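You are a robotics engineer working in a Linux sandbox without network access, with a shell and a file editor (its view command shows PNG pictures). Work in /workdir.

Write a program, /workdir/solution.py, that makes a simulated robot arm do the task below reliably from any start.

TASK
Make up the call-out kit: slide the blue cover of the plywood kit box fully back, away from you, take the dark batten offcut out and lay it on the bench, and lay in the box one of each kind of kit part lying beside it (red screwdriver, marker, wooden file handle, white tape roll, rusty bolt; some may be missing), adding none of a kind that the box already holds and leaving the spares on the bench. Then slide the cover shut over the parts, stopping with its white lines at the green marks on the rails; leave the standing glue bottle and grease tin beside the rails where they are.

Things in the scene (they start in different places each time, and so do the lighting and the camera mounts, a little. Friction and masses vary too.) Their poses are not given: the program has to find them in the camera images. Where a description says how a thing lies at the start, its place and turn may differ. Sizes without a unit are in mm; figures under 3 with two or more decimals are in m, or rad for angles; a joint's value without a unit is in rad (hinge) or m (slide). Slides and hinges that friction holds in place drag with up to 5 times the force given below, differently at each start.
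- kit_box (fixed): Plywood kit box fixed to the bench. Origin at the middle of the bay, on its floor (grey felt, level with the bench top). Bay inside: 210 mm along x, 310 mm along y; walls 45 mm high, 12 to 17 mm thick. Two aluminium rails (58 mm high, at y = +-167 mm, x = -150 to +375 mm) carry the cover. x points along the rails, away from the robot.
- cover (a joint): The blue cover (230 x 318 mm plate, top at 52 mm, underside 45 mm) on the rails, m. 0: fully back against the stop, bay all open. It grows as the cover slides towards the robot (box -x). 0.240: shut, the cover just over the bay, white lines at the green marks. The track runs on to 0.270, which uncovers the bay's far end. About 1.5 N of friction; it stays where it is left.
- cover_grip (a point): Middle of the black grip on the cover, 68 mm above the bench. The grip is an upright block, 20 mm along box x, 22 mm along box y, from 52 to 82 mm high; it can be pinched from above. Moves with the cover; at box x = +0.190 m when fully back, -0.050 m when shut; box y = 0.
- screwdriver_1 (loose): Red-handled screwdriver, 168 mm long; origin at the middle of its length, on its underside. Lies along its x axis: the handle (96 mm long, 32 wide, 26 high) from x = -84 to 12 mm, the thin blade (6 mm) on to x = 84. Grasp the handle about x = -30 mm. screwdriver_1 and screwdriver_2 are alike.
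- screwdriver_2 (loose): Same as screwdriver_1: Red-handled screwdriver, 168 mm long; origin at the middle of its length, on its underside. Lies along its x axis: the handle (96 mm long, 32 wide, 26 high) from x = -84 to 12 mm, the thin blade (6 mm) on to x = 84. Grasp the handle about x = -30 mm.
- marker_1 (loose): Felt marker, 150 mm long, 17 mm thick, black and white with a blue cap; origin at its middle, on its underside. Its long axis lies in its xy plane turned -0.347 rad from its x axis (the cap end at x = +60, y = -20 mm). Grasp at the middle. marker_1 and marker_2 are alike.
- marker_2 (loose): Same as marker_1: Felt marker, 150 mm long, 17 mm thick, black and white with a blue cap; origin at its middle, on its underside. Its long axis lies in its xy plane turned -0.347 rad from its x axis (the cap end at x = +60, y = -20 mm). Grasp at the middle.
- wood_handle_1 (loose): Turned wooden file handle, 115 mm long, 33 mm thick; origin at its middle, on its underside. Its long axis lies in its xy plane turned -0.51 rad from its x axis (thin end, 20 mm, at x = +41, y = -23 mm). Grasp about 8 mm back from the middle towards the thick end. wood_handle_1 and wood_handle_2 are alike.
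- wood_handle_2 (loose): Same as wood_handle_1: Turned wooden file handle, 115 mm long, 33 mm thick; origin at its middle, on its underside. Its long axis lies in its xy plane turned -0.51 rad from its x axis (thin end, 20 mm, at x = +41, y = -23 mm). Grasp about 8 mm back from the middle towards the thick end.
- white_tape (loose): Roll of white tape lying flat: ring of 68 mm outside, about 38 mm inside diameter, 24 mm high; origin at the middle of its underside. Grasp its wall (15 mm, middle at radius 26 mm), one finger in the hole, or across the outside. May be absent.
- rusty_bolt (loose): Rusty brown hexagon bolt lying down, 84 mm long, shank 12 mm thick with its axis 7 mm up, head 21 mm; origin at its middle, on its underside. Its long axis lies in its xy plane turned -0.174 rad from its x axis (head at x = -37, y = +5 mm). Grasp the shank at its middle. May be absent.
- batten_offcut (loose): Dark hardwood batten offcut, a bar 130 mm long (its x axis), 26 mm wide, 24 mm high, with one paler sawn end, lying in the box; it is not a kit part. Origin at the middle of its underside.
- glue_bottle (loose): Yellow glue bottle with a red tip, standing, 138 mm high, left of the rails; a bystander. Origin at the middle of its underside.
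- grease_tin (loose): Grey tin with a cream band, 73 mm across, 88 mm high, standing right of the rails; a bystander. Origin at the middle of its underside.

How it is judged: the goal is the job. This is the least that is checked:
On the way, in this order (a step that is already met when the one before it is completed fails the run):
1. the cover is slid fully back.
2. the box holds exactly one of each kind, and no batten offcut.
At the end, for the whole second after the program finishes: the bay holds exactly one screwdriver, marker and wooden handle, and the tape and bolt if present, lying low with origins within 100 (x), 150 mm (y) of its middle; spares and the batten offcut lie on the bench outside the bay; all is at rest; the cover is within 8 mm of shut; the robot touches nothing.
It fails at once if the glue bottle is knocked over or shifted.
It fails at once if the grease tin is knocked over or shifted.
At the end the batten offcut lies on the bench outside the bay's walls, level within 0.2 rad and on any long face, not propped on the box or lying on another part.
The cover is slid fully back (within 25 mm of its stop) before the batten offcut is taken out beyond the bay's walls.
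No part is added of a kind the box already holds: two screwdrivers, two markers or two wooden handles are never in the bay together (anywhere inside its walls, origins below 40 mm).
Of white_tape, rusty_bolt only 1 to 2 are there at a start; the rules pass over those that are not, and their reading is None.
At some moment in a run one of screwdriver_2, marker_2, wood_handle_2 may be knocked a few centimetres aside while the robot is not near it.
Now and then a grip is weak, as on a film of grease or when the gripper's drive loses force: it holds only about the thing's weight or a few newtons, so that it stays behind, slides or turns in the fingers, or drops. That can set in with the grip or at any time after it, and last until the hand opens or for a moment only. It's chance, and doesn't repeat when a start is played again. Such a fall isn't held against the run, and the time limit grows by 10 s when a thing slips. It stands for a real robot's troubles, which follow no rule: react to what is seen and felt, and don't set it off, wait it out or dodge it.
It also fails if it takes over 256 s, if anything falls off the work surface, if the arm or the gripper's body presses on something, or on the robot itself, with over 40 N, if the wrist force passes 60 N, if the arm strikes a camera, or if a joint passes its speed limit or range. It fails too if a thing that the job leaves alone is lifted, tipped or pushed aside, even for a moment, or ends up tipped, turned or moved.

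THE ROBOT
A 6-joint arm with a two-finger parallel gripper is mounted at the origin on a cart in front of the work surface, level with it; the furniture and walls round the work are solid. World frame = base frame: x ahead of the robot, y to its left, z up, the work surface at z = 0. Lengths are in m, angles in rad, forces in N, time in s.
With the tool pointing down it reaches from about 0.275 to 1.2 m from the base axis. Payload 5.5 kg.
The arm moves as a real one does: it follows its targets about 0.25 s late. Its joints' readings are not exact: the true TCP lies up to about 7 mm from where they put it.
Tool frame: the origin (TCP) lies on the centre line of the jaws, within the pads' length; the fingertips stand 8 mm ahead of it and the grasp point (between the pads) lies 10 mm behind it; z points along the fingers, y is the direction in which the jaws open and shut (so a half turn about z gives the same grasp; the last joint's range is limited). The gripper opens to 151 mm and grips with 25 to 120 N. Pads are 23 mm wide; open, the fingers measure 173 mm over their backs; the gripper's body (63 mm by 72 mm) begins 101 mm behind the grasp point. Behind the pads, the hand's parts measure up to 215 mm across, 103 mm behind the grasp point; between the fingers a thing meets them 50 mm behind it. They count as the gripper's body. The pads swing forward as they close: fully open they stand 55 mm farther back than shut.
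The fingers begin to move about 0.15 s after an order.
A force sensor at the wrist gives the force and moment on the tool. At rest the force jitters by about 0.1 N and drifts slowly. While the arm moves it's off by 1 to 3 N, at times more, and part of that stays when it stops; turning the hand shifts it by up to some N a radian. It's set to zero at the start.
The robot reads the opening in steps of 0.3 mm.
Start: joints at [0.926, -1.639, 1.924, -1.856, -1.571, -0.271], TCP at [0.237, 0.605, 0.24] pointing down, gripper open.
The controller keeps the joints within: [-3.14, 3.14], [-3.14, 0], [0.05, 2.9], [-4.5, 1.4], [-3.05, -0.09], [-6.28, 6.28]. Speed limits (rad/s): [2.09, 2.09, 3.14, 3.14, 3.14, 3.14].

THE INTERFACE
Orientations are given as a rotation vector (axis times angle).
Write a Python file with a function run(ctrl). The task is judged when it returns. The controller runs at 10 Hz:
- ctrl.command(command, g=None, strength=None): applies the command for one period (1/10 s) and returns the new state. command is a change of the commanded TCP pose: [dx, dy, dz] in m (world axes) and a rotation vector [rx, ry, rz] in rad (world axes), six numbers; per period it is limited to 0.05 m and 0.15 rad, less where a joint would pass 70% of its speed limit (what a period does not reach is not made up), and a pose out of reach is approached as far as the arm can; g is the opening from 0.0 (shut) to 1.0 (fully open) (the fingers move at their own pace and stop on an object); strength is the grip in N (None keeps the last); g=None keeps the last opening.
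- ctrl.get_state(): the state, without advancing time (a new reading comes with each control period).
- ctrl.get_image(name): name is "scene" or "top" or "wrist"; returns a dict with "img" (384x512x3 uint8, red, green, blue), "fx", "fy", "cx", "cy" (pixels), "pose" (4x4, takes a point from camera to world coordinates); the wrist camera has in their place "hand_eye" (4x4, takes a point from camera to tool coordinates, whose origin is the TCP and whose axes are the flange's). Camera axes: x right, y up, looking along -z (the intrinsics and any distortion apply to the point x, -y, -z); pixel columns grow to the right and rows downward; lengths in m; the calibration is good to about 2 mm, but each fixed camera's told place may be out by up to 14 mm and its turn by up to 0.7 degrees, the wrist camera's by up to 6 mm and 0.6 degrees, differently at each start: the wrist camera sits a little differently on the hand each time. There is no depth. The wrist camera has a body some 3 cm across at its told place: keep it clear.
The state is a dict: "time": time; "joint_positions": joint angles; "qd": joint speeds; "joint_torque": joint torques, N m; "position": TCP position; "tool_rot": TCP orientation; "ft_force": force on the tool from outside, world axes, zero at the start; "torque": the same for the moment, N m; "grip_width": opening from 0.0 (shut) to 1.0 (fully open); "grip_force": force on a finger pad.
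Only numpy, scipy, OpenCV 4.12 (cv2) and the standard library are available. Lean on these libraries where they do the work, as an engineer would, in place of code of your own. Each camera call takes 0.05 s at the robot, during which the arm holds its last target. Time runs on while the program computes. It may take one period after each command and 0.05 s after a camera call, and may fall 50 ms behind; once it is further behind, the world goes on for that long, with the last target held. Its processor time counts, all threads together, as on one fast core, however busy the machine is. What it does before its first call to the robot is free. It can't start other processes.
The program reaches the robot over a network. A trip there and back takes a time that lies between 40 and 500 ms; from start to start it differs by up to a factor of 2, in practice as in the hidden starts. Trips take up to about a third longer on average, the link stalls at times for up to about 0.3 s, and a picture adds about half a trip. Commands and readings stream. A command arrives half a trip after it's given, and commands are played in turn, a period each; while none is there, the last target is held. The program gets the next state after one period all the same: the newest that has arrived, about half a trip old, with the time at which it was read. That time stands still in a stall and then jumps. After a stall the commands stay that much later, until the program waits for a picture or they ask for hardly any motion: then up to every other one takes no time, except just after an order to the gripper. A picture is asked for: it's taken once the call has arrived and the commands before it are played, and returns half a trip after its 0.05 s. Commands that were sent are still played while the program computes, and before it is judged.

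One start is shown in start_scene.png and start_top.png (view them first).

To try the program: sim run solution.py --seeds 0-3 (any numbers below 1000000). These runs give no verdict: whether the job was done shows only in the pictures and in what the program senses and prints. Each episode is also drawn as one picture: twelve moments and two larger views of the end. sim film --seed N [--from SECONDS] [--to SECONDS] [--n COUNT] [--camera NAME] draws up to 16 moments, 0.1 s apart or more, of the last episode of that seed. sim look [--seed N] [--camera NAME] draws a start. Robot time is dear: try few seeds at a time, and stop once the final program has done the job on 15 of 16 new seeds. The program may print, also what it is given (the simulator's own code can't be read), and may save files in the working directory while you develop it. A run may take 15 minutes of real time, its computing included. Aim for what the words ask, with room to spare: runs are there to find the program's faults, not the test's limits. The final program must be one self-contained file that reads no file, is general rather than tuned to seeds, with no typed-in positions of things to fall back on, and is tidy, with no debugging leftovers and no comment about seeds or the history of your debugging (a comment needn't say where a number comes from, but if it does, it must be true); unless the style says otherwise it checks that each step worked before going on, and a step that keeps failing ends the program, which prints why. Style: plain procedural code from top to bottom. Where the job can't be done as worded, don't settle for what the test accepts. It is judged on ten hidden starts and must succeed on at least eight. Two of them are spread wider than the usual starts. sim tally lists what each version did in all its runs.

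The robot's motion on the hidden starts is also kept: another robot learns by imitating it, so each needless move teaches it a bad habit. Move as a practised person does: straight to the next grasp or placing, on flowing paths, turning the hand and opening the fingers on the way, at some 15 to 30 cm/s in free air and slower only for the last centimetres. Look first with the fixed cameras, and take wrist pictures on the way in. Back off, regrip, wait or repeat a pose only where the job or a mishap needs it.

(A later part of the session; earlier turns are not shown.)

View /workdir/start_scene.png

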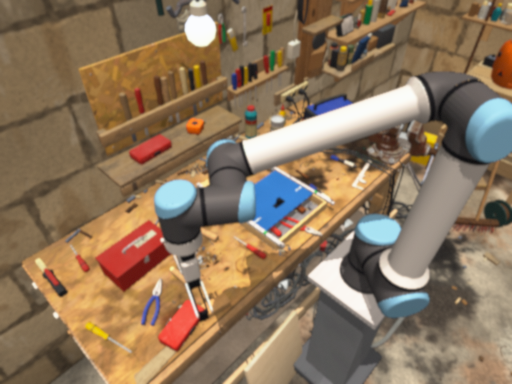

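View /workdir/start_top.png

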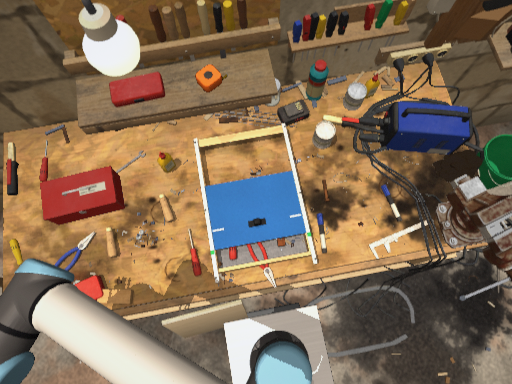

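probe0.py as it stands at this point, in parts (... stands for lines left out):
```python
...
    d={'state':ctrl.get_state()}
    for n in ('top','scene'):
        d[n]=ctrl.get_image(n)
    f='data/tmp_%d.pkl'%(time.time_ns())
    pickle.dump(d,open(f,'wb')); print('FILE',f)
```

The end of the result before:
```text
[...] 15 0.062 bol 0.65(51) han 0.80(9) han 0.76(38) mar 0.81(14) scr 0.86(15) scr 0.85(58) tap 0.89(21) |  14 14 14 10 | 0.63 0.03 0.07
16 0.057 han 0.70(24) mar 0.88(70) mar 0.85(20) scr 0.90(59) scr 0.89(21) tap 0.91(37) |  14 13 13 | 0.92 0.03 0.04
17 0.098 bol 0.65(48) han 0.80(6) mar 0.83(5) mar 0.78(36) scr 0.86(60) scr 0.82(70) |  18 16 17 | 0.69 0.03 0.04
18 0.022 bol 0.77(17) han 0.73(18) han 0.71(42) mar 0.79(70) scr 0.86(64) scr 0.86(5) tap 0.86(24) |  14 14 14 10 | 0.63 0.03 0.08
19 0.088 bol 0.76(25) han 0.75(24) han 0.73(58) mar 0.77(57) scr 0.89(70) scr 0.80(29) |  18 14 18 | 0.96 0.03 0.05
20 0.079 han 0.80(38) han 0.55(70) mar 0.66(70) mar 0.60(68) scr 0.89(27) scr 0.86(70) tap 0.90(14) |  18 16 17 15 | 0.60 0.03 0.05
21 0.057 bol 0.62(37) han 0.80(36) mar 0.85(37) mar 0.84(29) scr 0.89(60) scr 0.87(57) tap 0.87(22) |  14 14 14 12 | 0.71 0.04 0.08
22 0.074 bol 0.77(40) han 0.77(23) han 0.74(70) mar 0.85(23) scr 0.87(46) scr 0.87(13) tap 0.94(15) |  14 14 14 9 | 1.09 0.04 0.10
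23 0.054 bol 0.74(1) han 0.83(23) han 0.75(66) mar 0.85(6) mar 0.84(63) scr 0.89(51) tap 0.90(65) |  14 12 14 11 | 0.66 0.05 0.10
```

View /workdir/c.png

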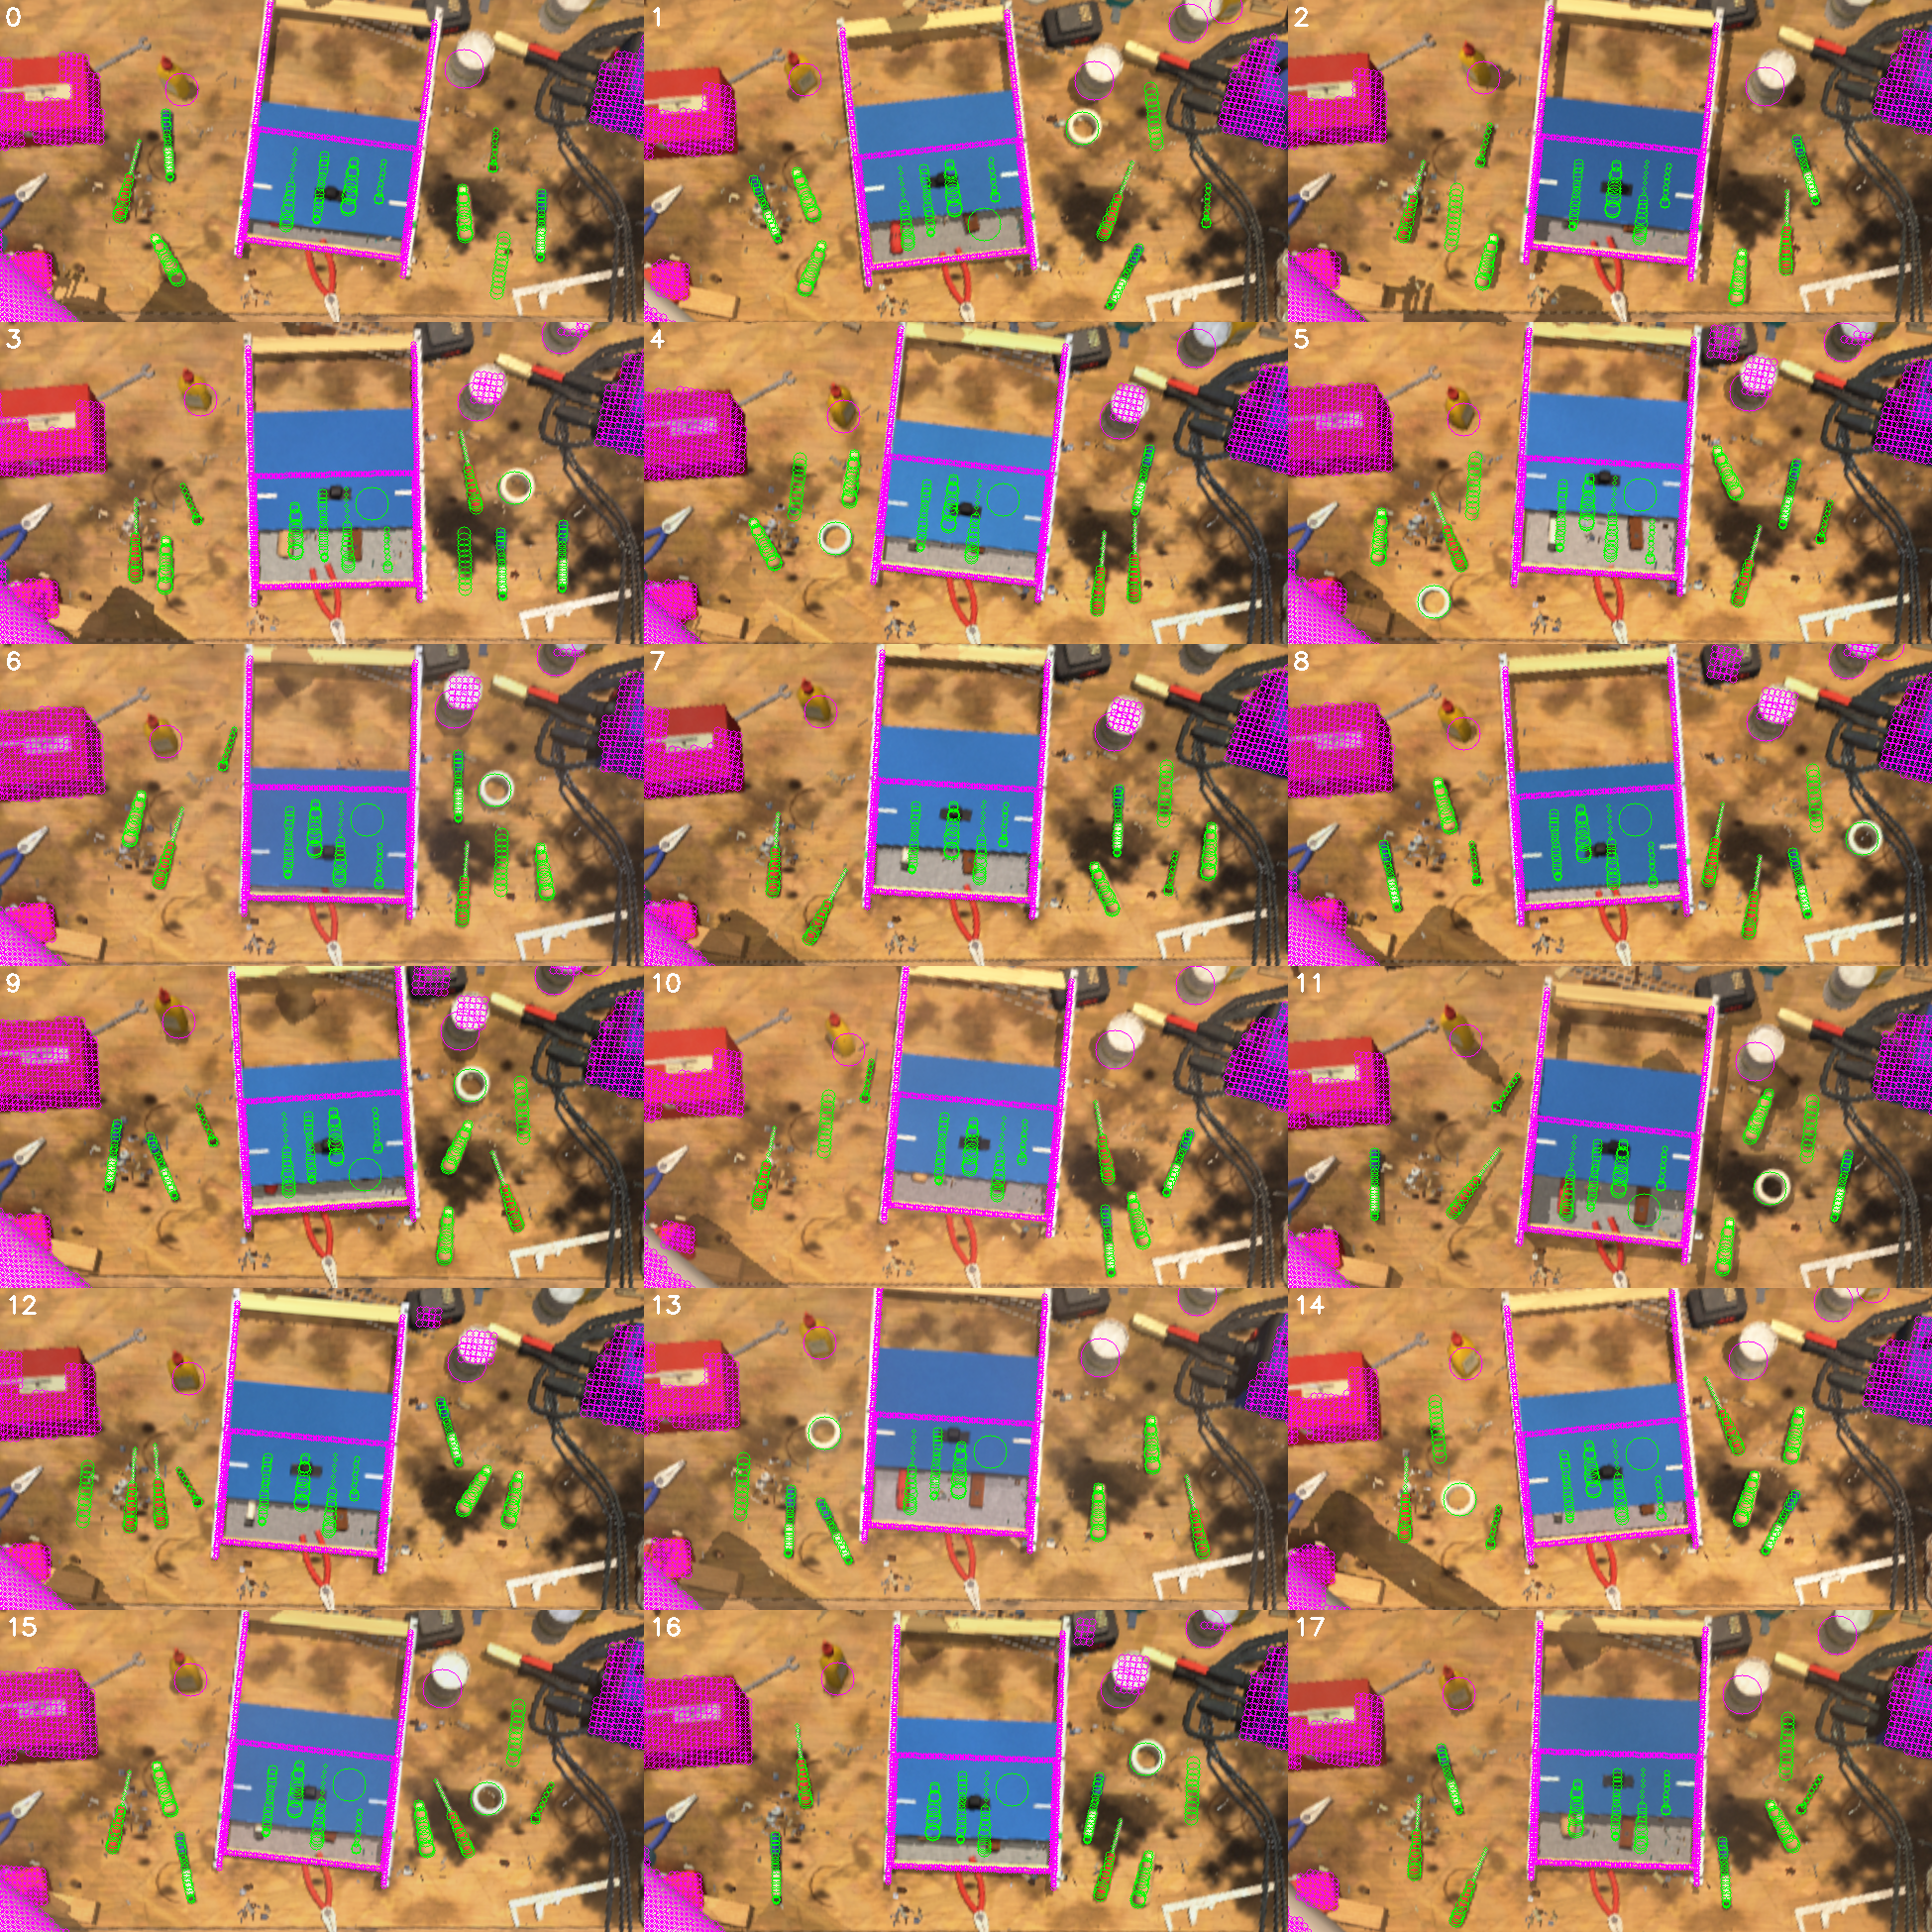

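```bash
cd /workdir; python3 - <<'E'
from ed import *
replace_def('match','''
def match(view, kind, poses):
    """How well the kind fits the picture at each pose (all on one level), from about 0 to 1."""
    template, spec = TEMPLATES[kind], KINDS[kind]
    lens = np.array([[view["fx"], 0, -view["cx"]], [0, -view["fy"], -view["cy"]], [0, 0, -1]])
    camera = lens @ np.linalg.inv(view["pose"])[:3]
    plane = np.c_[camera[:, :2], camera[:, 3] + camera[:, 2] * (poses[0, 2] + spec["seen_z"])]
    xy = spread_out(poses.astype(np.float32), np.r_[template["points"], [(0, 0), (0.01, 0)]].astype(np.float32))
    pixels = cv2.perspectiveTransform(xy, plane)
    du, dv = (pixels[:, -1] - pixels[:, -2]).T
    u, v = pixels[:, :-2, 0], pixels[:, :-2, 1]
    _, height, width = view["layers"].shape
    seen = (u > 0) & (u < width - 1) & (v > 0) & (v < view["rows"])
    rows = v + (template["layer"] * height).astype(np.float32)
    values = cv2.remap(view["layers"].reshape(-1, width), u, rows, cv2.INTER_LINEAR) * seen
    count = len(template["weight"])
    edge_cos, edge_sin = np.split(values[:, count:], 2, axis=1)
    normal = 2 * (np.arctan2(dv, du)[:, None] - template["normal"].astype(np.float32))
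    outline = np.mean(edge_cos * np.cos(normal) + edge_sin * np.sin(normal), 1)
    return (1 - spec["outline"]) * values[:, :count] @ template["weight"] + spec["outline"] * outline
''')
s=open('solution.py').read()
a=s.index('def in_sight'); b=s.index('def match'); s=s[:a]+s[b:]
open('solution.py','w').write(s)
replace_def('find_things','''
def find_things(view, kinds, allowed, levels=(0.0,)):
    """Things of these kinds where allowed(xy) holds; of two claims on one spot the surer stands."""
    claims = [thing for kind in kinds for level in levels for thing in candidates(view, kind, allowed, level)
              if thing["match"] > KINDS[kind]["sure"] and allowed(thing["pose"][None, :2])[0]]
    things = []
    for thing in sorted(claims, key=lambda claim: -claim["match"]):
        room = sum(other["kind"] == thing["kind"] for other in things) < KINDS[thing["kind"]]["count"]
        if room and not any(overlap(thing, other) for other in things):
            things.append(thing)
    return things
''')
replace_def('find_clutter','''
def find_clutter(view, box):
    """Discs (x, y, radius, height) over the glue bottle, the tin, bulky things and flat litter."""
    def solid(mask, least):
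        size = round(least * view["fx"] / view["pose"][2, 3])
        return cv2.morphologyEx(mask.astype(np.uint8), cv2.MORPH_OPEN,
                                cv2.getStructuringElement(cv2.MORPH_ELLIPSE, (size, size)))

    discs = []
    for mask, level, tiers in (
            (solid(view["yellower"] > 0.45, 0.015), 0.055, ((0.032, 0.112), (0.018, 0.138))),
            (solid(view["layers"][LAYERS.index("white")] > 0.5, 0.045), 0.088, ((0.040, 0.088),))):
        centres = unproject(view, cv2.connectedComponentsWithStats(mask)[3][1:], level)
        discs += [(*xy, *tier) for xy in centres for tier in tiers]
    bulky = solid((view["redder"] > 0.25) | (view["yellower"] < -0.75), 0.04)
    for contour in cv2.findContours(bulky, cv2.RETR_EXTERNAL, cv2.CHAIN_APPROX_SIMPLE)[0]:
        cv2.fillConvexPoly(bulky, cv2.convexHull(contour), 1)
    foreign = ((np.abs(view["redder"]) > 0.2) | (view["yellower"] < -0.3)).astype(np.uint8)
    for mask, radius, height in ((bulky, 0.008, 0.10), (cv2.medianBlur(foreign, 5), 0.004, 0.0)):
        points = unproject(view, 3 * np.argwhere(mask[::3, ::3])[:, ::-1], 0.0)
        discs += [(*xy, radius, height) for xy in points]
    discs = np.array(discs).reshape(-1, 4)
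    x, y = np.abs(in_frame(box, discs)).T
    return discs[(x < 0.4) & (y > RAIL_Y + 0.03) & (y < 0.7)]
''')
replace_def('hand_shape','''
def hand_shape(kind, opening):
    """Discs (x, y, radius, underside) of the fingers, knuckles and palm, about the TCP."""
    half, discs = opening / 2, []
    for along in (-1, 1):
        for side in (-1, 1):
            discs += [(along * 0.007, side * (half + 0.0055), 0.0055, KINDS[kind]["tip"]),
                      (along * 0.006, side * (half + 0.014), 0.011, 0.036),
                      (along * 0.008, side * (half + 0.020), 0.014, 0.062),
                      (along * 0.012, side * 0.017, 0.025, 0.117 - setback(opening))]
    return np.array(discs)


def held_shape(kind, grasp):
    """Discs of a thing and of the hand that lets go of it, in the thing's frame."""
    hand = hand_shape(kind, grasp["width"] + 2 * RELEASE_GAP)
    hand[:, :2] = spread_out(grasp["offset"][None], hand)[0]
    return np.r_[np.c_[BODIES[kind], np.zeros(len(BODIES[kind]))], hand]
''')
s=open('solution.py').read()
a=s.index('def body_shape'); b=s.index('def hand_shape'); s=s[:a]+s[b:]
a=s.index('def plan_grasp'); b=s.index('# ================================================================ moving')
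s=s[:a]+'''def plan_grasp(world, thing):
    """The way to take a thing: at its balance point and well open, as far as there is room."""
    kind, spec = thing["kind"], KINDS[thing["kind"]]
    if kind == "tape":
        turns = world["box"][3] + np.linspace(-np.pi / 2, np.pi / 2, 25) - thing["pose"][3]
        ways = [(pose_grid([0.0], [0.0], turns), spec["width"], 0.003 * np.abs(np.linspace(-1, 1, 25)))]
    else:
        shifts = np.linspace(-1, 1, 7) * spec["leeway"]
        ways = [(pose_grid(spec["grasp"] + shifts, [0.0], [0.0]), spec["width"], 0.12 * np.abs(shifts))]
    if "length" in spec:
        shifts = np.linspace(-0.005, 0.005, 5)
        ways.append((pose_grid([0.0], shifts, [np.pi / 2]), spec["length"], 0.006 + 0.2 * np.abs(shifts)))
    discs = obstacles(world, [other for other in world["things"] if other is not thing])
    grasps = []
    for offsets, width, penalty in ways:
        for slack in (0.011, 0.008, 0.006, 0.004):
            gaps = clearance(compose(thing["pose"], offsets), hand_shape(kind, width + 2 * slack), discs)
            merit = np.minimum(gaps, slack) + 0.1 * np.minimum(gaps, 0.02) - penalty
            best = np.argmax(merit)
            grasps.append(dict(offset=offsets[best], width=width, opening=width + 2 * slack,
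                               gap=gaps[best], merit=merit[best] + 0.1 * slack))
            if gaps[best] > slack:
                break
    return max(grasps, key=lambda grasp: grasp["merit"])


def hand_pose(kind, pose, grasp):
    """Where the hand is when it has this grasp on a thing at this pose; it may be off by a half turn."""
    return compose(pose, grasp["offset"] + (0, 0, KINDS[kind]["tip"] + TIP_REACH - setback(grasp["width"]), 0))


def plan_bay(world, things):
    """A place in the bay for the first thing that leaves the widest gaps as the rest follow."""
    box = world["box"]
    lying = [other for other in world["things"] if not any(other is thing for thing in things)]
    fixed = obstacles(world, lying)
    options = []
    for thing in things:
        kind, grasp = thing["kind"], thing["grasp"]
        yaws = np.array([0, np.pi / 2]) if kind in ("tape", "bolt") else np.zeros(1)
        local = pose_grid(np.arange(-0.06, 0.061, 0.01), np.arange(-0.12, 0.121, 0.004), yaws - grasp["offset"][3])
        shape = held_shape(kind, grasp)
        gaps = clearance(compose(box, local), shape, fixed)
        keep = gaps >= min(0.003, gaps.max())
        options.append((kind, local[keep], shape, gaps[keep]))
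    layouts = []
    for enough in (0.016, 0.012, 0.009, 0.006):
        for sweep in ((-0.3, 1, 0, 0.1), (0.3, 1, 0, 0.1)):
            laid, least = [], enough
            for kind, local, shape, gaps in options:
                poses = compose(box, local)
                if laid:
                    gaps = np.minimum(gaps, clearance(poses, shape, np.concatenate([*map(discs_of, laid)])))
                best = np.argmax(200 * np.minimum(gaps, enough) - local @ sweep)
                laid.append(dict(kind=kind, pose=poses[best], gap=gaps[best]))
                least = min(least, gaps[best])
            layouts.append((least, laid[0]))
        least, first = max(layouts, key=lambda layout: layout[0])
        if least > enough - 0.003:
            break
    if first["gap"] < -0.002:
        raise RuntimeError(f"there is no room left in the bay for the {first['kind']}")
    return first["pose"]


def plan_batten_spot(world, batten, next_things):
    """A free patch of bench beside the box, on the way to the part that is wanted next."""
    ys = np.arange(0.22, 0.47, 0.01)
    poses = compose(world["box"], pose_grid(np.arange(-0.12, 0.2, 0.01), np.r_[-ys, ys], [0.0]))
    poses = poses[poses[:, 0] > MIN_REACH + 0.06]
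    others = [thing for thing in world["things"] if thing is not batten]
    shape = held_shape("batten", batten["grasp"])
    gaps = clearance(poses, shape, obstacles(world, others))
    tidy = clearance(poses, shape[shape[:, 3] == 0], world["litter"])
    path = sum(np.linalg.norm(poses[:, :2] - thing["pose"][:2], axis=1) for thing in [batten, *next_things[:1]])
    best = np.argmax(20 * np.minimum(gaps, 0.05) + 10 * np.minimum(tidy, 0.01) - path)
    if gaps[best] < 0.005:
        raise RuntimeError("there is no free bench for the batten")
    return poses[best]


def carry_height(world, start, end):
    """High enough to pass the rails, and the bottle and tin if they stand near the way."""
    line = np.linspace(start[:2], end[:2], 20)
    standing = world["standing"][world["standing"][:, 2] > 0.01]
    gaps = np.linalg.norm(standing[:, None, :2] - line, axis=2).min(1) - standing[:, 2]
    return max([CARRY_Z, start[2] + 0.08, *(standing[gaps < 0.09, 3] + 0.05)])


def resting_line(world, thing, pose):
    """Height at its origin and slope of a thing let down at this pose on what was there before it."""
    body, spec = BODIES[thing["kind"]], KINDS[thing["kind"]]
    s = np.linspace(np.min(body[:, 0] - body[:, 2]), np.max(body[:, 0] + body[:, 2]), 31)
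    across = np.linspace(-0.6, 0.6, 7) * spec["width"] / 2
    points = spread_out(pose[None], pose_grid(s, across, [0.0]))[0]
    earlier = world["things"][:[other is thing for other in world["things"]].index(True)]
    discs = np.concatenate([world["walls"], *map(discs_of, earlier)])
    under = np.linalg.norm(points[:, None] - discs[:, :2], axis=2) < discs[:, 2] - 0.003
    on_cover = np.all(np.abs(in_frame(world["box"], points) - (world["slide"], 0)) < COVER_HALF, 1)
    floor = np.maximum((under * discs[:, 3]).max(1), on_cover * COVER_TOP).reshape(len(across), -1).max(0)
    back, front = s < spec["grasp"] - 1e-4, s > spec["grasp"] + 1e-4
    slopes = (floor[front] - floor[back, None]) / (s[front] - s[back, None])
    heights = floor[back, None] - slopes * s[back, None]
    highest = np.argmax(heights + slopes * spec["grasp"])
    return heights.flat[highest], slopes.flat[highest]


def settle(world, thing, sighting, view):
    """Take over a sighting, at that depth along the line of sight at which the thing can rest."""
    eye, seen_z = view["pose"][:3, 3], KINDS[thing["kind"]]["seen_z"]
    ray = sighting["pose"][:3] + (0, 0, seen_z) - eye
    choices = []
    for level in np.arange(0, 0.061, 0.01):
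        pose = np.r_[(eye + ray * (level + seen_z - eye[2]) / ray[2])[:2], 0.0, sighting["pose"][3]]
        pose[2], slope = resting_line(world, thing, pose)
        doubt = abs(pose[2] - level) + 0.2 * abs(level - sighting["pose"][2]) + 0.1 * level
        choices.append((doubt, pose, slope))
        if doubt == 0:
            break
    _, thing["pose"], thing["slope"] = min(choices, key=lambda choice: choice[0])


'''+s[b:]
a=s.index('def look_in_bay'); b=s.index('def open_cover')
s=s[:a]+'''def look_in_bay(arm, world, opening):
    """Update what is in the bay; returns the picture and the things missed where they should be."""
    box = world["box"]
    travel(arm, compose(box, (-0.025, -0.02, BAY_LOOK_Z, 0)), opening)
    view = wrist_view(arm)
    expected = {thing["kind"]: thing for thing in world["things"] if in_bay(box, thing)}
    seen = find_things(with_layers(view, 2), KINDS, lambda xy: np.all(np.abs(in_frame(box, xy)) < BAY, 1))
    done = set()
    for sighting in seen:
        kind = sighting["kind"]
        if kind in done:
            continue
        done.add(kind)
        if kind not in expected:
            world["things"].insert(0, dict(sighting, slope=0.0, seen_from=arm["pose"]))
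        else:
            settle(world, expected[kind], sighting, view)
            expected[kind]["seen_from"] = arm["pose"]
    return view, [thing for kind, thing in expected.items() if kind not in done]


'''+s[b:]
a=s.index('def look_at_thing'); b=s.index('def run(')
s=s[:a]+'''def look_for(arm, world, thing, hand, reach, levels, opening=None):
    """Look for the thing from this hand pose, within reach of where it was; returns whether it is seen."""
    travel(arm, hand, opening)
    view = with_layers(wrist_view(arm), 2)
    was = thing["pose"][:2]
    others = [other for other in world["things"] if other is not thing]
    kinds = {thing["kind"]} | {other["kind"] for other in others if KINDS[other["kind"]]["count"] > 1
                               and np.linalg.norm(other["pose"][:2] - was) < 0.15}
    seen = find_things(view, sorted(kinds), lambda xy: np.linalg.norm(xy - was, axis=1) < reach, levels)
    pairs = sorted(((np.linalg.norm(known["pose"][:2] - sighting["pose"][:2]), i, j)
                    for i, known in enumerate([thing, *others]) for j, sighting in enumerate(seen)
                    if known["kind"] == sighting["kind"]))
    owners = {}
    for distance, i, j in pairs:
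        if i not in owners and j not in owners.values() and (i == 0 or distance < 0.08):
            owners[i] = j
    for i, j in owners.items():
        if i > 0 and not in_bay(world["box"], others[i - 1]):
            others[i - 1]["pose"] = at_height(seen[j]["pose"], 0.0)
    if 0 not in owners:
        return False
    if len(levels) > 1:
        settle(world, thing, seen[owners[0]], view)
    else:
        thing["pose"] = seen[owners[0]]["pose"]
    thing["seen_from"] = arm["pose"]
    return True


def search(arm, world, thing):
    """Look round for a thing that has slipped away; returns whether it turned up."""
    spot = np.r_[thing["pose"][:2], 0, world["box"][3]]
    for shift in ((0, 0), (0.12, 0), (-0.12, 0), (0, 0.2), (0, -0.2)):
        hand = look_pose(compose(spot, (*shift, 0, 0)), BAY_LOOK_Z)
        if look_for(arm, world, thing, hand, 0.35, LEVELS, KINDS[thing["kind"]]["width"] + 0.022):
            return True
    return False


def move_thing(arm, world, thing, goal):
    """Take the thing and lay it at the goal; returns whether that went smoothly."""
    kind, grasp = thing["kind"], thing["grasp"]
    take = hand_pose(kind, thing["pose"], grasp) + (0, 0, thing["slope"] * grasp["offset"][0], 0)
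    take[3] = fold(take[3])
    if np.cos(take[3] - thing["pose"][3] - grasp["offset"][3]) < 0:
        grasp = dict(grasp, offset=grasp["offset"] + (0, 0, 0, np.pi))
    if np.cos(goal[3] + grasp["offset"][3] - take[3]) < 0 and np.cos(goal[3] + grasp["offset"][3]) < 0:
        goal = goal + (0, 0, 0, np.pi)
    release = hand_pose(kind, goal, grasp) + (0, 0, DROP, 0)
    release[3] = take[3] + (release[3] - take[3] + np.pi) % (2 * np.pi) - np.pi

    if glide(arm, [at_height(take, take[2] + 0.1), take], grasp["opening"]) != "done":
        return False
    hold(arm, 1)
    held = close_fingers(arm)
    if abs(held - grasp["width"]) > 0.008:
        hold(arm, 4, grasp["opening"])
        return False
    world["things"] = [other for other in world["things"] if other is not thing] + [thing]

    height = carry_height(world, take, release)
    outcome = glide(arm, [at_height(take, height), at_height(release, height), release], held=held)
    if outcome == "blocked" and np.linalg.norm(arm["pose"][:2] - release[:2]) > 0.01:
        corners = [at_height(arm["pose"], height + 0.08), at_height(release, height + 0.08), release]
        outcome = glide(arm, corners, held=held, speed=0.15)
    if outcome == "lost":
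        thing["pose"] = np.r_[measured_pose(arm)[:2], 0, thing["pose"][3]]
        return False
    hold(arm, 2)
    still_held = grip_width(arm) > 0.5 * held
    hold(arm, 3, held + 2 * RELEASE_GAP)
    thing["pose"], thing["slope"] = goal, 0.0
    return outcome == "done" and still_held


def lies_flat(thing):
    return thing["pose"][2] < 0.004 and abs(thing["slope"]) < 0.1


def things_to_move(world):
    """The batten until it lies on the bench, then for each kind not yet packed the handiest one."""
    box, wanted = world["box"], []
    for kind in ("batten", *KIT):
        alike = [thing for thing in world["things"] if thing["kind"] == kind]
        astray = [thing for thing in alike if not lies_flat(thing)]
        packed = [thing for thing in alike if in_bay(box, thing)]
        choice = astray or (packed if kind == "batten" else [] if packed else alike)
        if not alike and kind not in ("tape", "bolt"):
            raise RuntimeError(f"no {kind} can be found")
        for thing in choice:
            thing["grasp"] = plan_grasp(world, thing)
        if choice:
            wanted.append(min(choice, key=lambda thing: np.linalg.norm(thing["pose"][:2] - box[:2])
                              - 60 * thing["grasp"]["merit"]))
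    return wanted


def fill_box(arm, world):
    """Move one thing after another, finding it again after a mishap, until a look shows the bay right."""
    mishaps = dict.fromkeys(KINDS, 0)
    while True:
        wanted = things_to_move(world)
        if not wanted:
            for thing in look_in_bay(arm, world, 0.0)[1]:
                if not search(arm, world, thing):
                    print(f"The {thing['kind']} was let go in the bay but cannot be made out there.")
            wanted = things_to_move(world)
            if not wanted:
                return
            mishaps[wanted[0]["kind"]] += 1
        thing = wanted[0]
        kind = thing["kind"]
        if mishaps[kind] >= TRIES:
            raise RuntimeError(f"the {kind} could not be put in its place in {TRIES} tries")
        if thing["seen_from"] is not arm["pose"]:
            hand = look_pose(thing["pose"] + (0, 0, 0, thing["grasp"]["offset"][3]), LOOK_Z)
            levels = (0.0,) if lies_flat(thing) else LEVELS
            if not (look_for(arm, world, thing, hand, 0.13, levels, thing["grasp"]["opening"])
                    or search(arm, world, thing)):
                print(f"There is no {kind} where the top picture seemed to show one.")
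                world["things"] = [other for other in world["things"] if other is not thing]
            continue
        if thing["grasp"]["gap"] < -0.001:
            raise RuntimeError(f"there is no room for the fingers round the {kind}")
        goal = plan_batten_spot(world, thing, wanted[1:]) if kind == "batten" else plan_bay(world, wanted)
        if not move_thing(arm, world, thing, goal):
            mishaps[kind] += 1
            print(f"The {kind} slipped or was missed; looking for it.")
            if not search(arm, world, thing):
                raise RuntimeError(f"the {kind} was lost and cannot be found")


'''+s[b:]
open('solution.py','w').write(s)
sub('look_in_bay(arm, world), world["box"])','look_in_bay(arm, world, KINDS["batten"]["width"] + 0.022)[0], world["box"])')
sub('things=find_things(view, KIT, beside_box))','things=[dict(thing, slope=0.0, seen_from=None) for thing in find_things(view, KIT, beside_box)])')
sub('TRIES = 4\n','DROP = 0.0015                # a thing is let go this far above its bed\nLEVELS = (0.0, 0.025, 0.05)  # heights at which a dropped thing is looked for\nTRIES = 5\n')
sub('grasp=-0.032, tip','grasp=-0.032, leeway=0.012, tip')
sub('width=0.018, grasp=0.0, tip','width=0.018, grasp=0.0, leeway=0.024, tip')
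sub('width=0.026, grasp=0.0, tip','width=0.026, grasp=0.0, leeway=0.036, tip')
sub('grasp=-0.008, tip','grasp=-0.010, leeway=0.015, tip')
sub('width=0.012, grasp=0.0, tip','width=0.012, length=0.084, grasp=-0.003, leeway=0.012, tip')
sub('def look_at_cover(arm, world, top)','def look_at_cover(arm, world)')
sub('look_at_cover(arm, world, top)','look_at_cover(arm, world)')
sub('''    top["pose"] = frame_of(box) @ np.linalg.inv(frame_of(rough)) @ top["pose"]\n''','')
E
cat > hooks.txt <<'E'

# ---- development logging (not part of the solution)
import pickle as _pk, time as _tm, traceback as _tb
np.set_printoptions(precision=3,suppress=True,linewidth=200)
_L=dict(log=[],pics=[],ev=[]); _C={}
def _t(): return _C['c'].get_state()['time']
def _say(*a): print('%.1f'%_t(),*a)
_step=step
def step(arm,pose,opening=None):
    if 'DROPS' in globals() and _C.get('carry') is not None:
        k=_C['carry']; f=DROPS.get(k)
        if f and f(in_frame(_C['w']['box'],pose),pose): DROPS.pop(k); _C['drop']=3; opening=grip_width(arm)+.02; _say('TEST DROP',k)
    if _C.get('drop'):
        _C['drop']-=1
        if _C['drop']==0: opening=0.0
    _step(arm,pose,opening); _L['log'].append((pose.copy(),opening,arm['state'],measured_pose(arm),_C.get('carry')))
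_wv=wrist_view
def wrist_view(arm):
    v=_wv(arm); _L['pics'].append(dict(v,state=arm['state'],k=len(_L['log']),seen=[],he=arm['hand_eye'],target=arm['pose'].copy(),now=measured_pose(arm))); return v
_ft=find_things
def find_things(*a):
    r=_ft(*a); _say('seen',' | '.join('%s %.2f %s'%(t['kind'],t['match'],t['pose']) for t in r))
    _L['pics'][-1]['seen']=[dict(t) for t in r]; return r
_mb=measure_box
def measure_box(*a):
    r=_mb(*a); _say('box',r[0],'slide %.4f'%r[1]); return r
_cs=cover_seen_at
def cover_seen_at(*a):
    r=_cs(*a); _say('cover at',r); return r
_cf=close_fingers
def close_fingers(arm):
    r=_cf(arm); _say('held %.4f'%r,'F',arm['state']['ft_force'],'gf %.0f'%arm['state']['grip_force']); _C['carry']=_C['kind']; return r
_mt=move_thing
def move_thing(arm,world,thing,goal):
    g=thing['grasp']; _C['kind']=thing['kind']; _C['w']=world
    _say('MOVE',thing['kind'],thing['pose'],'slope %.2f'%thing['slope'],'off',g['offset'],'open %.3f gap %.3f'%(g['opening'],g['gap']),'goal',goal,in_frame(world['box'],goal))
    r=_mt(arm,world,thing,goal); _C['carry']=None; _L['world']=world; return r
_gl=glide
def glide(*a,**k):
    r=_gl(*a,**k)
    if r!='done': _say('GLIDE',r,a[0]['pose'],a[0]['state']['ft_force'])
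    return r
_run=run
class _P:
    def __init__(s,c): s.c=c; s.command=c.command; s.get_state=c.get_state
    def get_image(s,n):
        d=s.c.get_image(n)
        if n=='top': _L['pics'].append(dict(d,seen=[],k=0,state=s.c.get_state()))
        elif 'first' not in _L: _L['first']=d
        return d
def run(ctrl):
    _C['c']=ctrl
    try: _run(_P(ctrl))
    except Exception: print(_tb.format_exc())
    finally:
        f='data/tmp_%d.pkl'%(_tm.time_ns()); _pk.dump(_L,open(f,'wb')); print('FILE',f)
E
cat > go.sh <<'E'
#!/bin/bash
cd /workdir; (cat solution.py hooks.txt; echo "$2") > dev.py; sim run dev.py --seeds $1 | python3 ren.py run | tee -a runs.log
E
chmod +x go.sh
cat > vr.py <<'E'
import pickle,sys,numpy as np,cv2,solution as S
ims=[]
for s in sys.argv[1:]:
  d=pickle.load(open(f'data/run_{s}.pkl','rb'))
  for p in d['pics'][1:]:
    im=p['img'][...,::-1].copy()
    for t in p['seen']:
        D=S.discs_of(t); z=t['pose'][2]+S.KINDS[t['kind']]['seen_z']
        uv=S.project(p,np.c_[D[:,:2],0*D[:,0]+z]); r=D[:,2]*p['fx']/(p['pose'][2,3]-z)
        for k in (0,-1): cv2.circle(im,tuple(map(int,uv[k].round())),int(r[k]),(0,255,0),1)
        cv2.putText(im,'%s %.2f'%(t['kind'][:3],t['match']),tuple(map(int,uv[0]+[-20,30])),0,.5,(0,255,255),1,16)
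    cv2.putText(im,'%s t=%.1f'%(s,p['state']['time']),(5,20),0,.6,(255,255,255),2); ims.append(im[:300])
while len(ims)%4: ims.append(ims[0]*0)
cv2.imwrite('a.png',np.vstack([np.hstack(ims[i:i+4]) for i in range(0,len(ims),4)]))
E
time ./go.sh 1-2; python3 vr.py 1 2
```

View /workdir/a.png

```text
seed 1: ran (62.2 s, 0.59 s of it while the program computed)
  peaks (forces smoothed over 0.04 s; joint_speed as a share of its limit): {'wrist_N': 20.58, 'joint_speed': 0.36}
  printed:
    0.2 box [ 0.488  0.044 -0.015  0.107] slide 0.0882
    0.3 seen screwdriver 0.88 [ 0.495 -0.305  0.     5.902] | marker 0.85 [ 0.342 -0.32   0.     5.819] | tape 0.84 [ 0.641 -0.236  0.     0.576] | marker 0.83 [0.478 0.404 0.    0.382] | handle 0.77 [0.507 0.324 0.    0.374] | handle 0.77 [0.358 0.309 0.    5.917] | bolt 0.76 [ 0.488 -0.487  0.    -0.053]
    3.6 box [ 0.496  0.026 -0.001  0.102] slide 0.0898
    7.4 seen batten 0.93 [ 0.508 -0.017  0.     3.381] | screwdriver 0.75 [0.487 0.126 0.    0.015]
    7.4 cover at 0.2350000000000002
    7.5 MOVE batten [ 0.508 -0.017  0.     3.381] slope 0.00 off [0. 0. 0. 0.] open 0.048 gap 0.062 goal [ 0.671 -0.409  0.     0.102] [ 0.13 -0.45]
    9.4 held 0.0246 F [-3.177  0.728 13.402] gf 31
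    14.5 seen tape 0.95 [ 0.656 -0.258  0.     2.566]
    14.5 MOVE tape [ 0.656 -0.258  0.     2.566] slope 0.00 off [ 0.     0.     0.    -2.464] open 0.090 gap 0.029 goal [ 0.554 -0.045  0.     2.566] [ 0.05  -0.076]
    16.2 held 0.0659 F [-3.297  2.448 12.194] gf 31
    21.8 seen bolt 0.81 [ 0.497 -0.512  0.     6.201]
    21.8 MOVE bolt [ 0.497 -0.512  0.     6.201] slope 0.00 off [-0.003  0.     0.     0.   ] open 0.034 gap 0.070 goal [ 0.468 -0.086  0.     0.102] [-0.04  -0.108]
    23.6 held 0.0089 F [-1.305  0.432  8.189] gf 30
    29.5 seen marker 0.94 [0.49  0.388 0.    0.367] | handle 0.83 [0.518 0.307 0.    0.389]
    29.5 MOVE handle [0.518 0.307 0.    0.389] slope 0.00 off [-0.01  0.    0.    0.  ] open 0.055 gap 0.038 goal [0.508 0.015 0.    0.102] [ 0.01  -0.012]
    31.2 held 0.0305 F [-3.621 -0.819 13.854] gf 29
    36.5 seen marker 0.93 [0.449 0.451 0.    0.247]
    40.1 seen marker 0.80 [ 0.352 -0.341  0.     5.819]
    40.1 MOVE marker [ 0.352 -0.341  0.     5.819] slope 0.00 off [0. 0. 0. 0.] open 0.040 gap 0.048 goal [0.501 0.075 0.    0.102] [0.01  0.048]
    41.8 held 0.0145 F [-2.487  1.739 14.513] gf 29
    47.0 seen handle 0.91 [0.506 0.015 0.    0.097] | screwdriver 0.80 [0.484 0.125 0.    0.022] | marker 0.78 [0.501 0.075 0.    0.097]
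    47.9 seen handle 0.88 [0.507 0.016 0.    0.097] | marker 0.80 [0.501 0.075 0.    0.097] | handle 0.68 [0.545 0.169 0.05  0.082] | marker 0.61 [0.508 0.06  0.05  0.09 ]
    49.0 seen handle 0.60 [0.599 0.015 0.    4.847] | marker 0.44 [0.509 0.068 0.025 0.105]
    50.7 seen handle 0.86 [0.505 0.015 0.    0.112] | marker 0.67 [0.501 0.075 0.    0.09 ] | handle 0.65 [0.426 0.155 0.05  3.232] | marker 0.45 [0.499 0.058 0.05  0.09 ]
    52.3 seen handle 0.88 [0.506 0.015 0.    0.112] | marker 0.77 [0.501 0.076 0.    0.105] | handle 0.65 [ 0.572 -0.104  0.05   0.15 ]
    54.6 seen handle 0.85 [0.507 0.018 0.    0.105] | handle 0.78 [ 0.514 -0.013  0.05   0.12 ]
    The tape was let go in the bay but cannot be made out there.
    56.0 seen handle 0.90 [0.506 0.017 0.    0.112] | handle 0.58 [ 0.508 -0.141  0.025  3.194] | bolt 0.48 [ 0.466 -0.084  0.     0.105]
    60.9 box [0.496 0.026 0.001 0.102] slide -0.0017
    The kit is made up and the cover is shut.
seed 2: ran (42.99 s, 0.44 s of it while the program computed)
  peaks (forces smoothed over 0.04 s; joint_speed as a share of its limit): {'wrist_N': 29.09, 'joint_speed': 0.29}
  printed:
    0.3 box [ 0.498 -0.011 -0.    -0.101] slide 0.0598
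    0.5 seen marker 0.89 [ 0.557 -0.396  0.     0.299] | screwdriver 0.89 [ 0.431 -0.356  0.    -0.015] | screwdriver 0.84 [0.494 0.398 0.    6.014] | handle 0.74 [ 0.341 -0.26   0.    -0.12 ] | bolt 0.72 [0.61  0.253 0.    6.029] | handle 0.71 [0.372 0.247 0.    6.044]
    3.9 box [ 0.486 -0.015 -0.001 -0.101] slide 0.0623
    7.9 seen batten 0.96 [ 0.485 -0.045  0.    -0.022] | marker 0.78 [ 0.497  0.082  0.    -0.037]
    7.9 cover at 0.2340000000000002
    8.0 MOVE batten [ 0.485 -0.045  0.    -0.022] slope 0.00 off [0. 0. 0. 0.] open 0.048 gap 0.070 goal [ 0.448  0.31   0.    -0.101] [-0.07  0.32]
    9.9 held 0.0246 F [-2.324  0.649 12.184] gf 31
    14.6 seen bolt 0.84 [0.597 0.247 0.    6.014]
    14.6 MOVE bolt [0.597 0.247 0.    6.014] slope 0.00 off [-0.003  0.     0.     0.   ] open 0.034 gap 0.056 goal [ 0.515 -0.119  0.    -0.101] [ 0.04 -0.1 ]
    16.3 held 0.0089 F [-0.557  0.618 10.446] gf 30
    21.7 seen screwdriver 0.87 [ 0.42  -0.363  0.    -0.022]
    21.7 MOVE screwdriver [ 0.42  -0.363  0.    -0.022] slope 0.00 off [-0.032  0.     0.     0.   ] open 0.054 gap 0.042 goal [ 0.48  -0.067  0.    -0.101] [ 0.    -0.052]
    23.5 held 0.0226 F [-2.091  2.113 12.313] gf 29
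    The screwdriver slipped or was missed; looking for it.
    25.6 seen screwdriver 0.87 [ 0.421 -0.363  0.     0.   ] | handle 0.55 [ 0.465 -0.167  0.025  3.164]
    25.6 MOVE screwdriver [ 0.421 -0.363  0.     0.   ] slope 0.00 off [-0.032  0.     0.     0.   ] open 0.054 gap 0.044 goal [ 0.48  -0.067  0.    -0.101] [ 0.    -0.052]
    27.6 held 0.0226 F [-3.19   2.577 18.722] gf 29
    The screwdriver slipped or was missed; looking for it.
    29.5 seen screwdriver 0.87 [ 0.422 -0.365  0.     0.   ] | handle 0.56 [ 0.465 -0.169  0.025  3.164]
    29.6 MOVE screwdriver [ 0.422 -0.365  0.     0.   ] slope 0.00 off [-0.032  0.     0.     0.   ] open 0.054 gap 0.045 goal [ 0.48  -0.067  0.    -0.101] [ 0.    -0.052]
    31.6 held 0.0226 F [-2.633  2.515 16.332] gf 29
    The screwdriver slipped or was missed; looking for it.
    33.6 seen screwdriver 0.88 [ 0.423 -0.366  0.     0.   ] | handle 0.56 [ 0.465 -0.168  0.025  3.164]
    33.6 MOVE screwdriver [ 0.423 -0.366  0.     0.   ] slope 0.00 off [-0.032  0.     0.     0.   ] open 0.054 gap 0.047 goal [ 0.48  -0.067  0.    -0.101] [ 0.    -0.052]
    35.6 held 0.0226 F [-2.078  2.397 13.868] gf 29
    The screwdriver slipped or was missed; looking for it.
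    37.6 seen screwdriver 0.88 [ 0.423 -0.367  0.     0.   ]
    37.6 MOVE screwdriver [ 0.423 -0.367  0.     0.   ] slope 0.00 off [-0.032  0.     0.     0.   ] open 0.054 gap 0.048 goal [ 0.48  -0.067  0.    -0.101] [ 0.    -0.052]
    39.6 held 0.0229 F [-4.985  5.714 29.951] gf 28
    The screwdriver slipped or was missed; looking for it.
    41.6 seen screwdriver 0.88 [ 0.423 -0.369  0.     0.   ] | handle 0.55 [ 0.465 -0.168  0.025  3.157]
    Stopped: the screwdriver could not be put in its place in 5 tries
seed 1 drawn, picture: /workdir/pics/film_35_1.png
seed 2 drawn, picture: /workdir/pics/film_35_2.png
2 run

real	4m25.157s
user	0m0.148s
sys	0m0.034s
```

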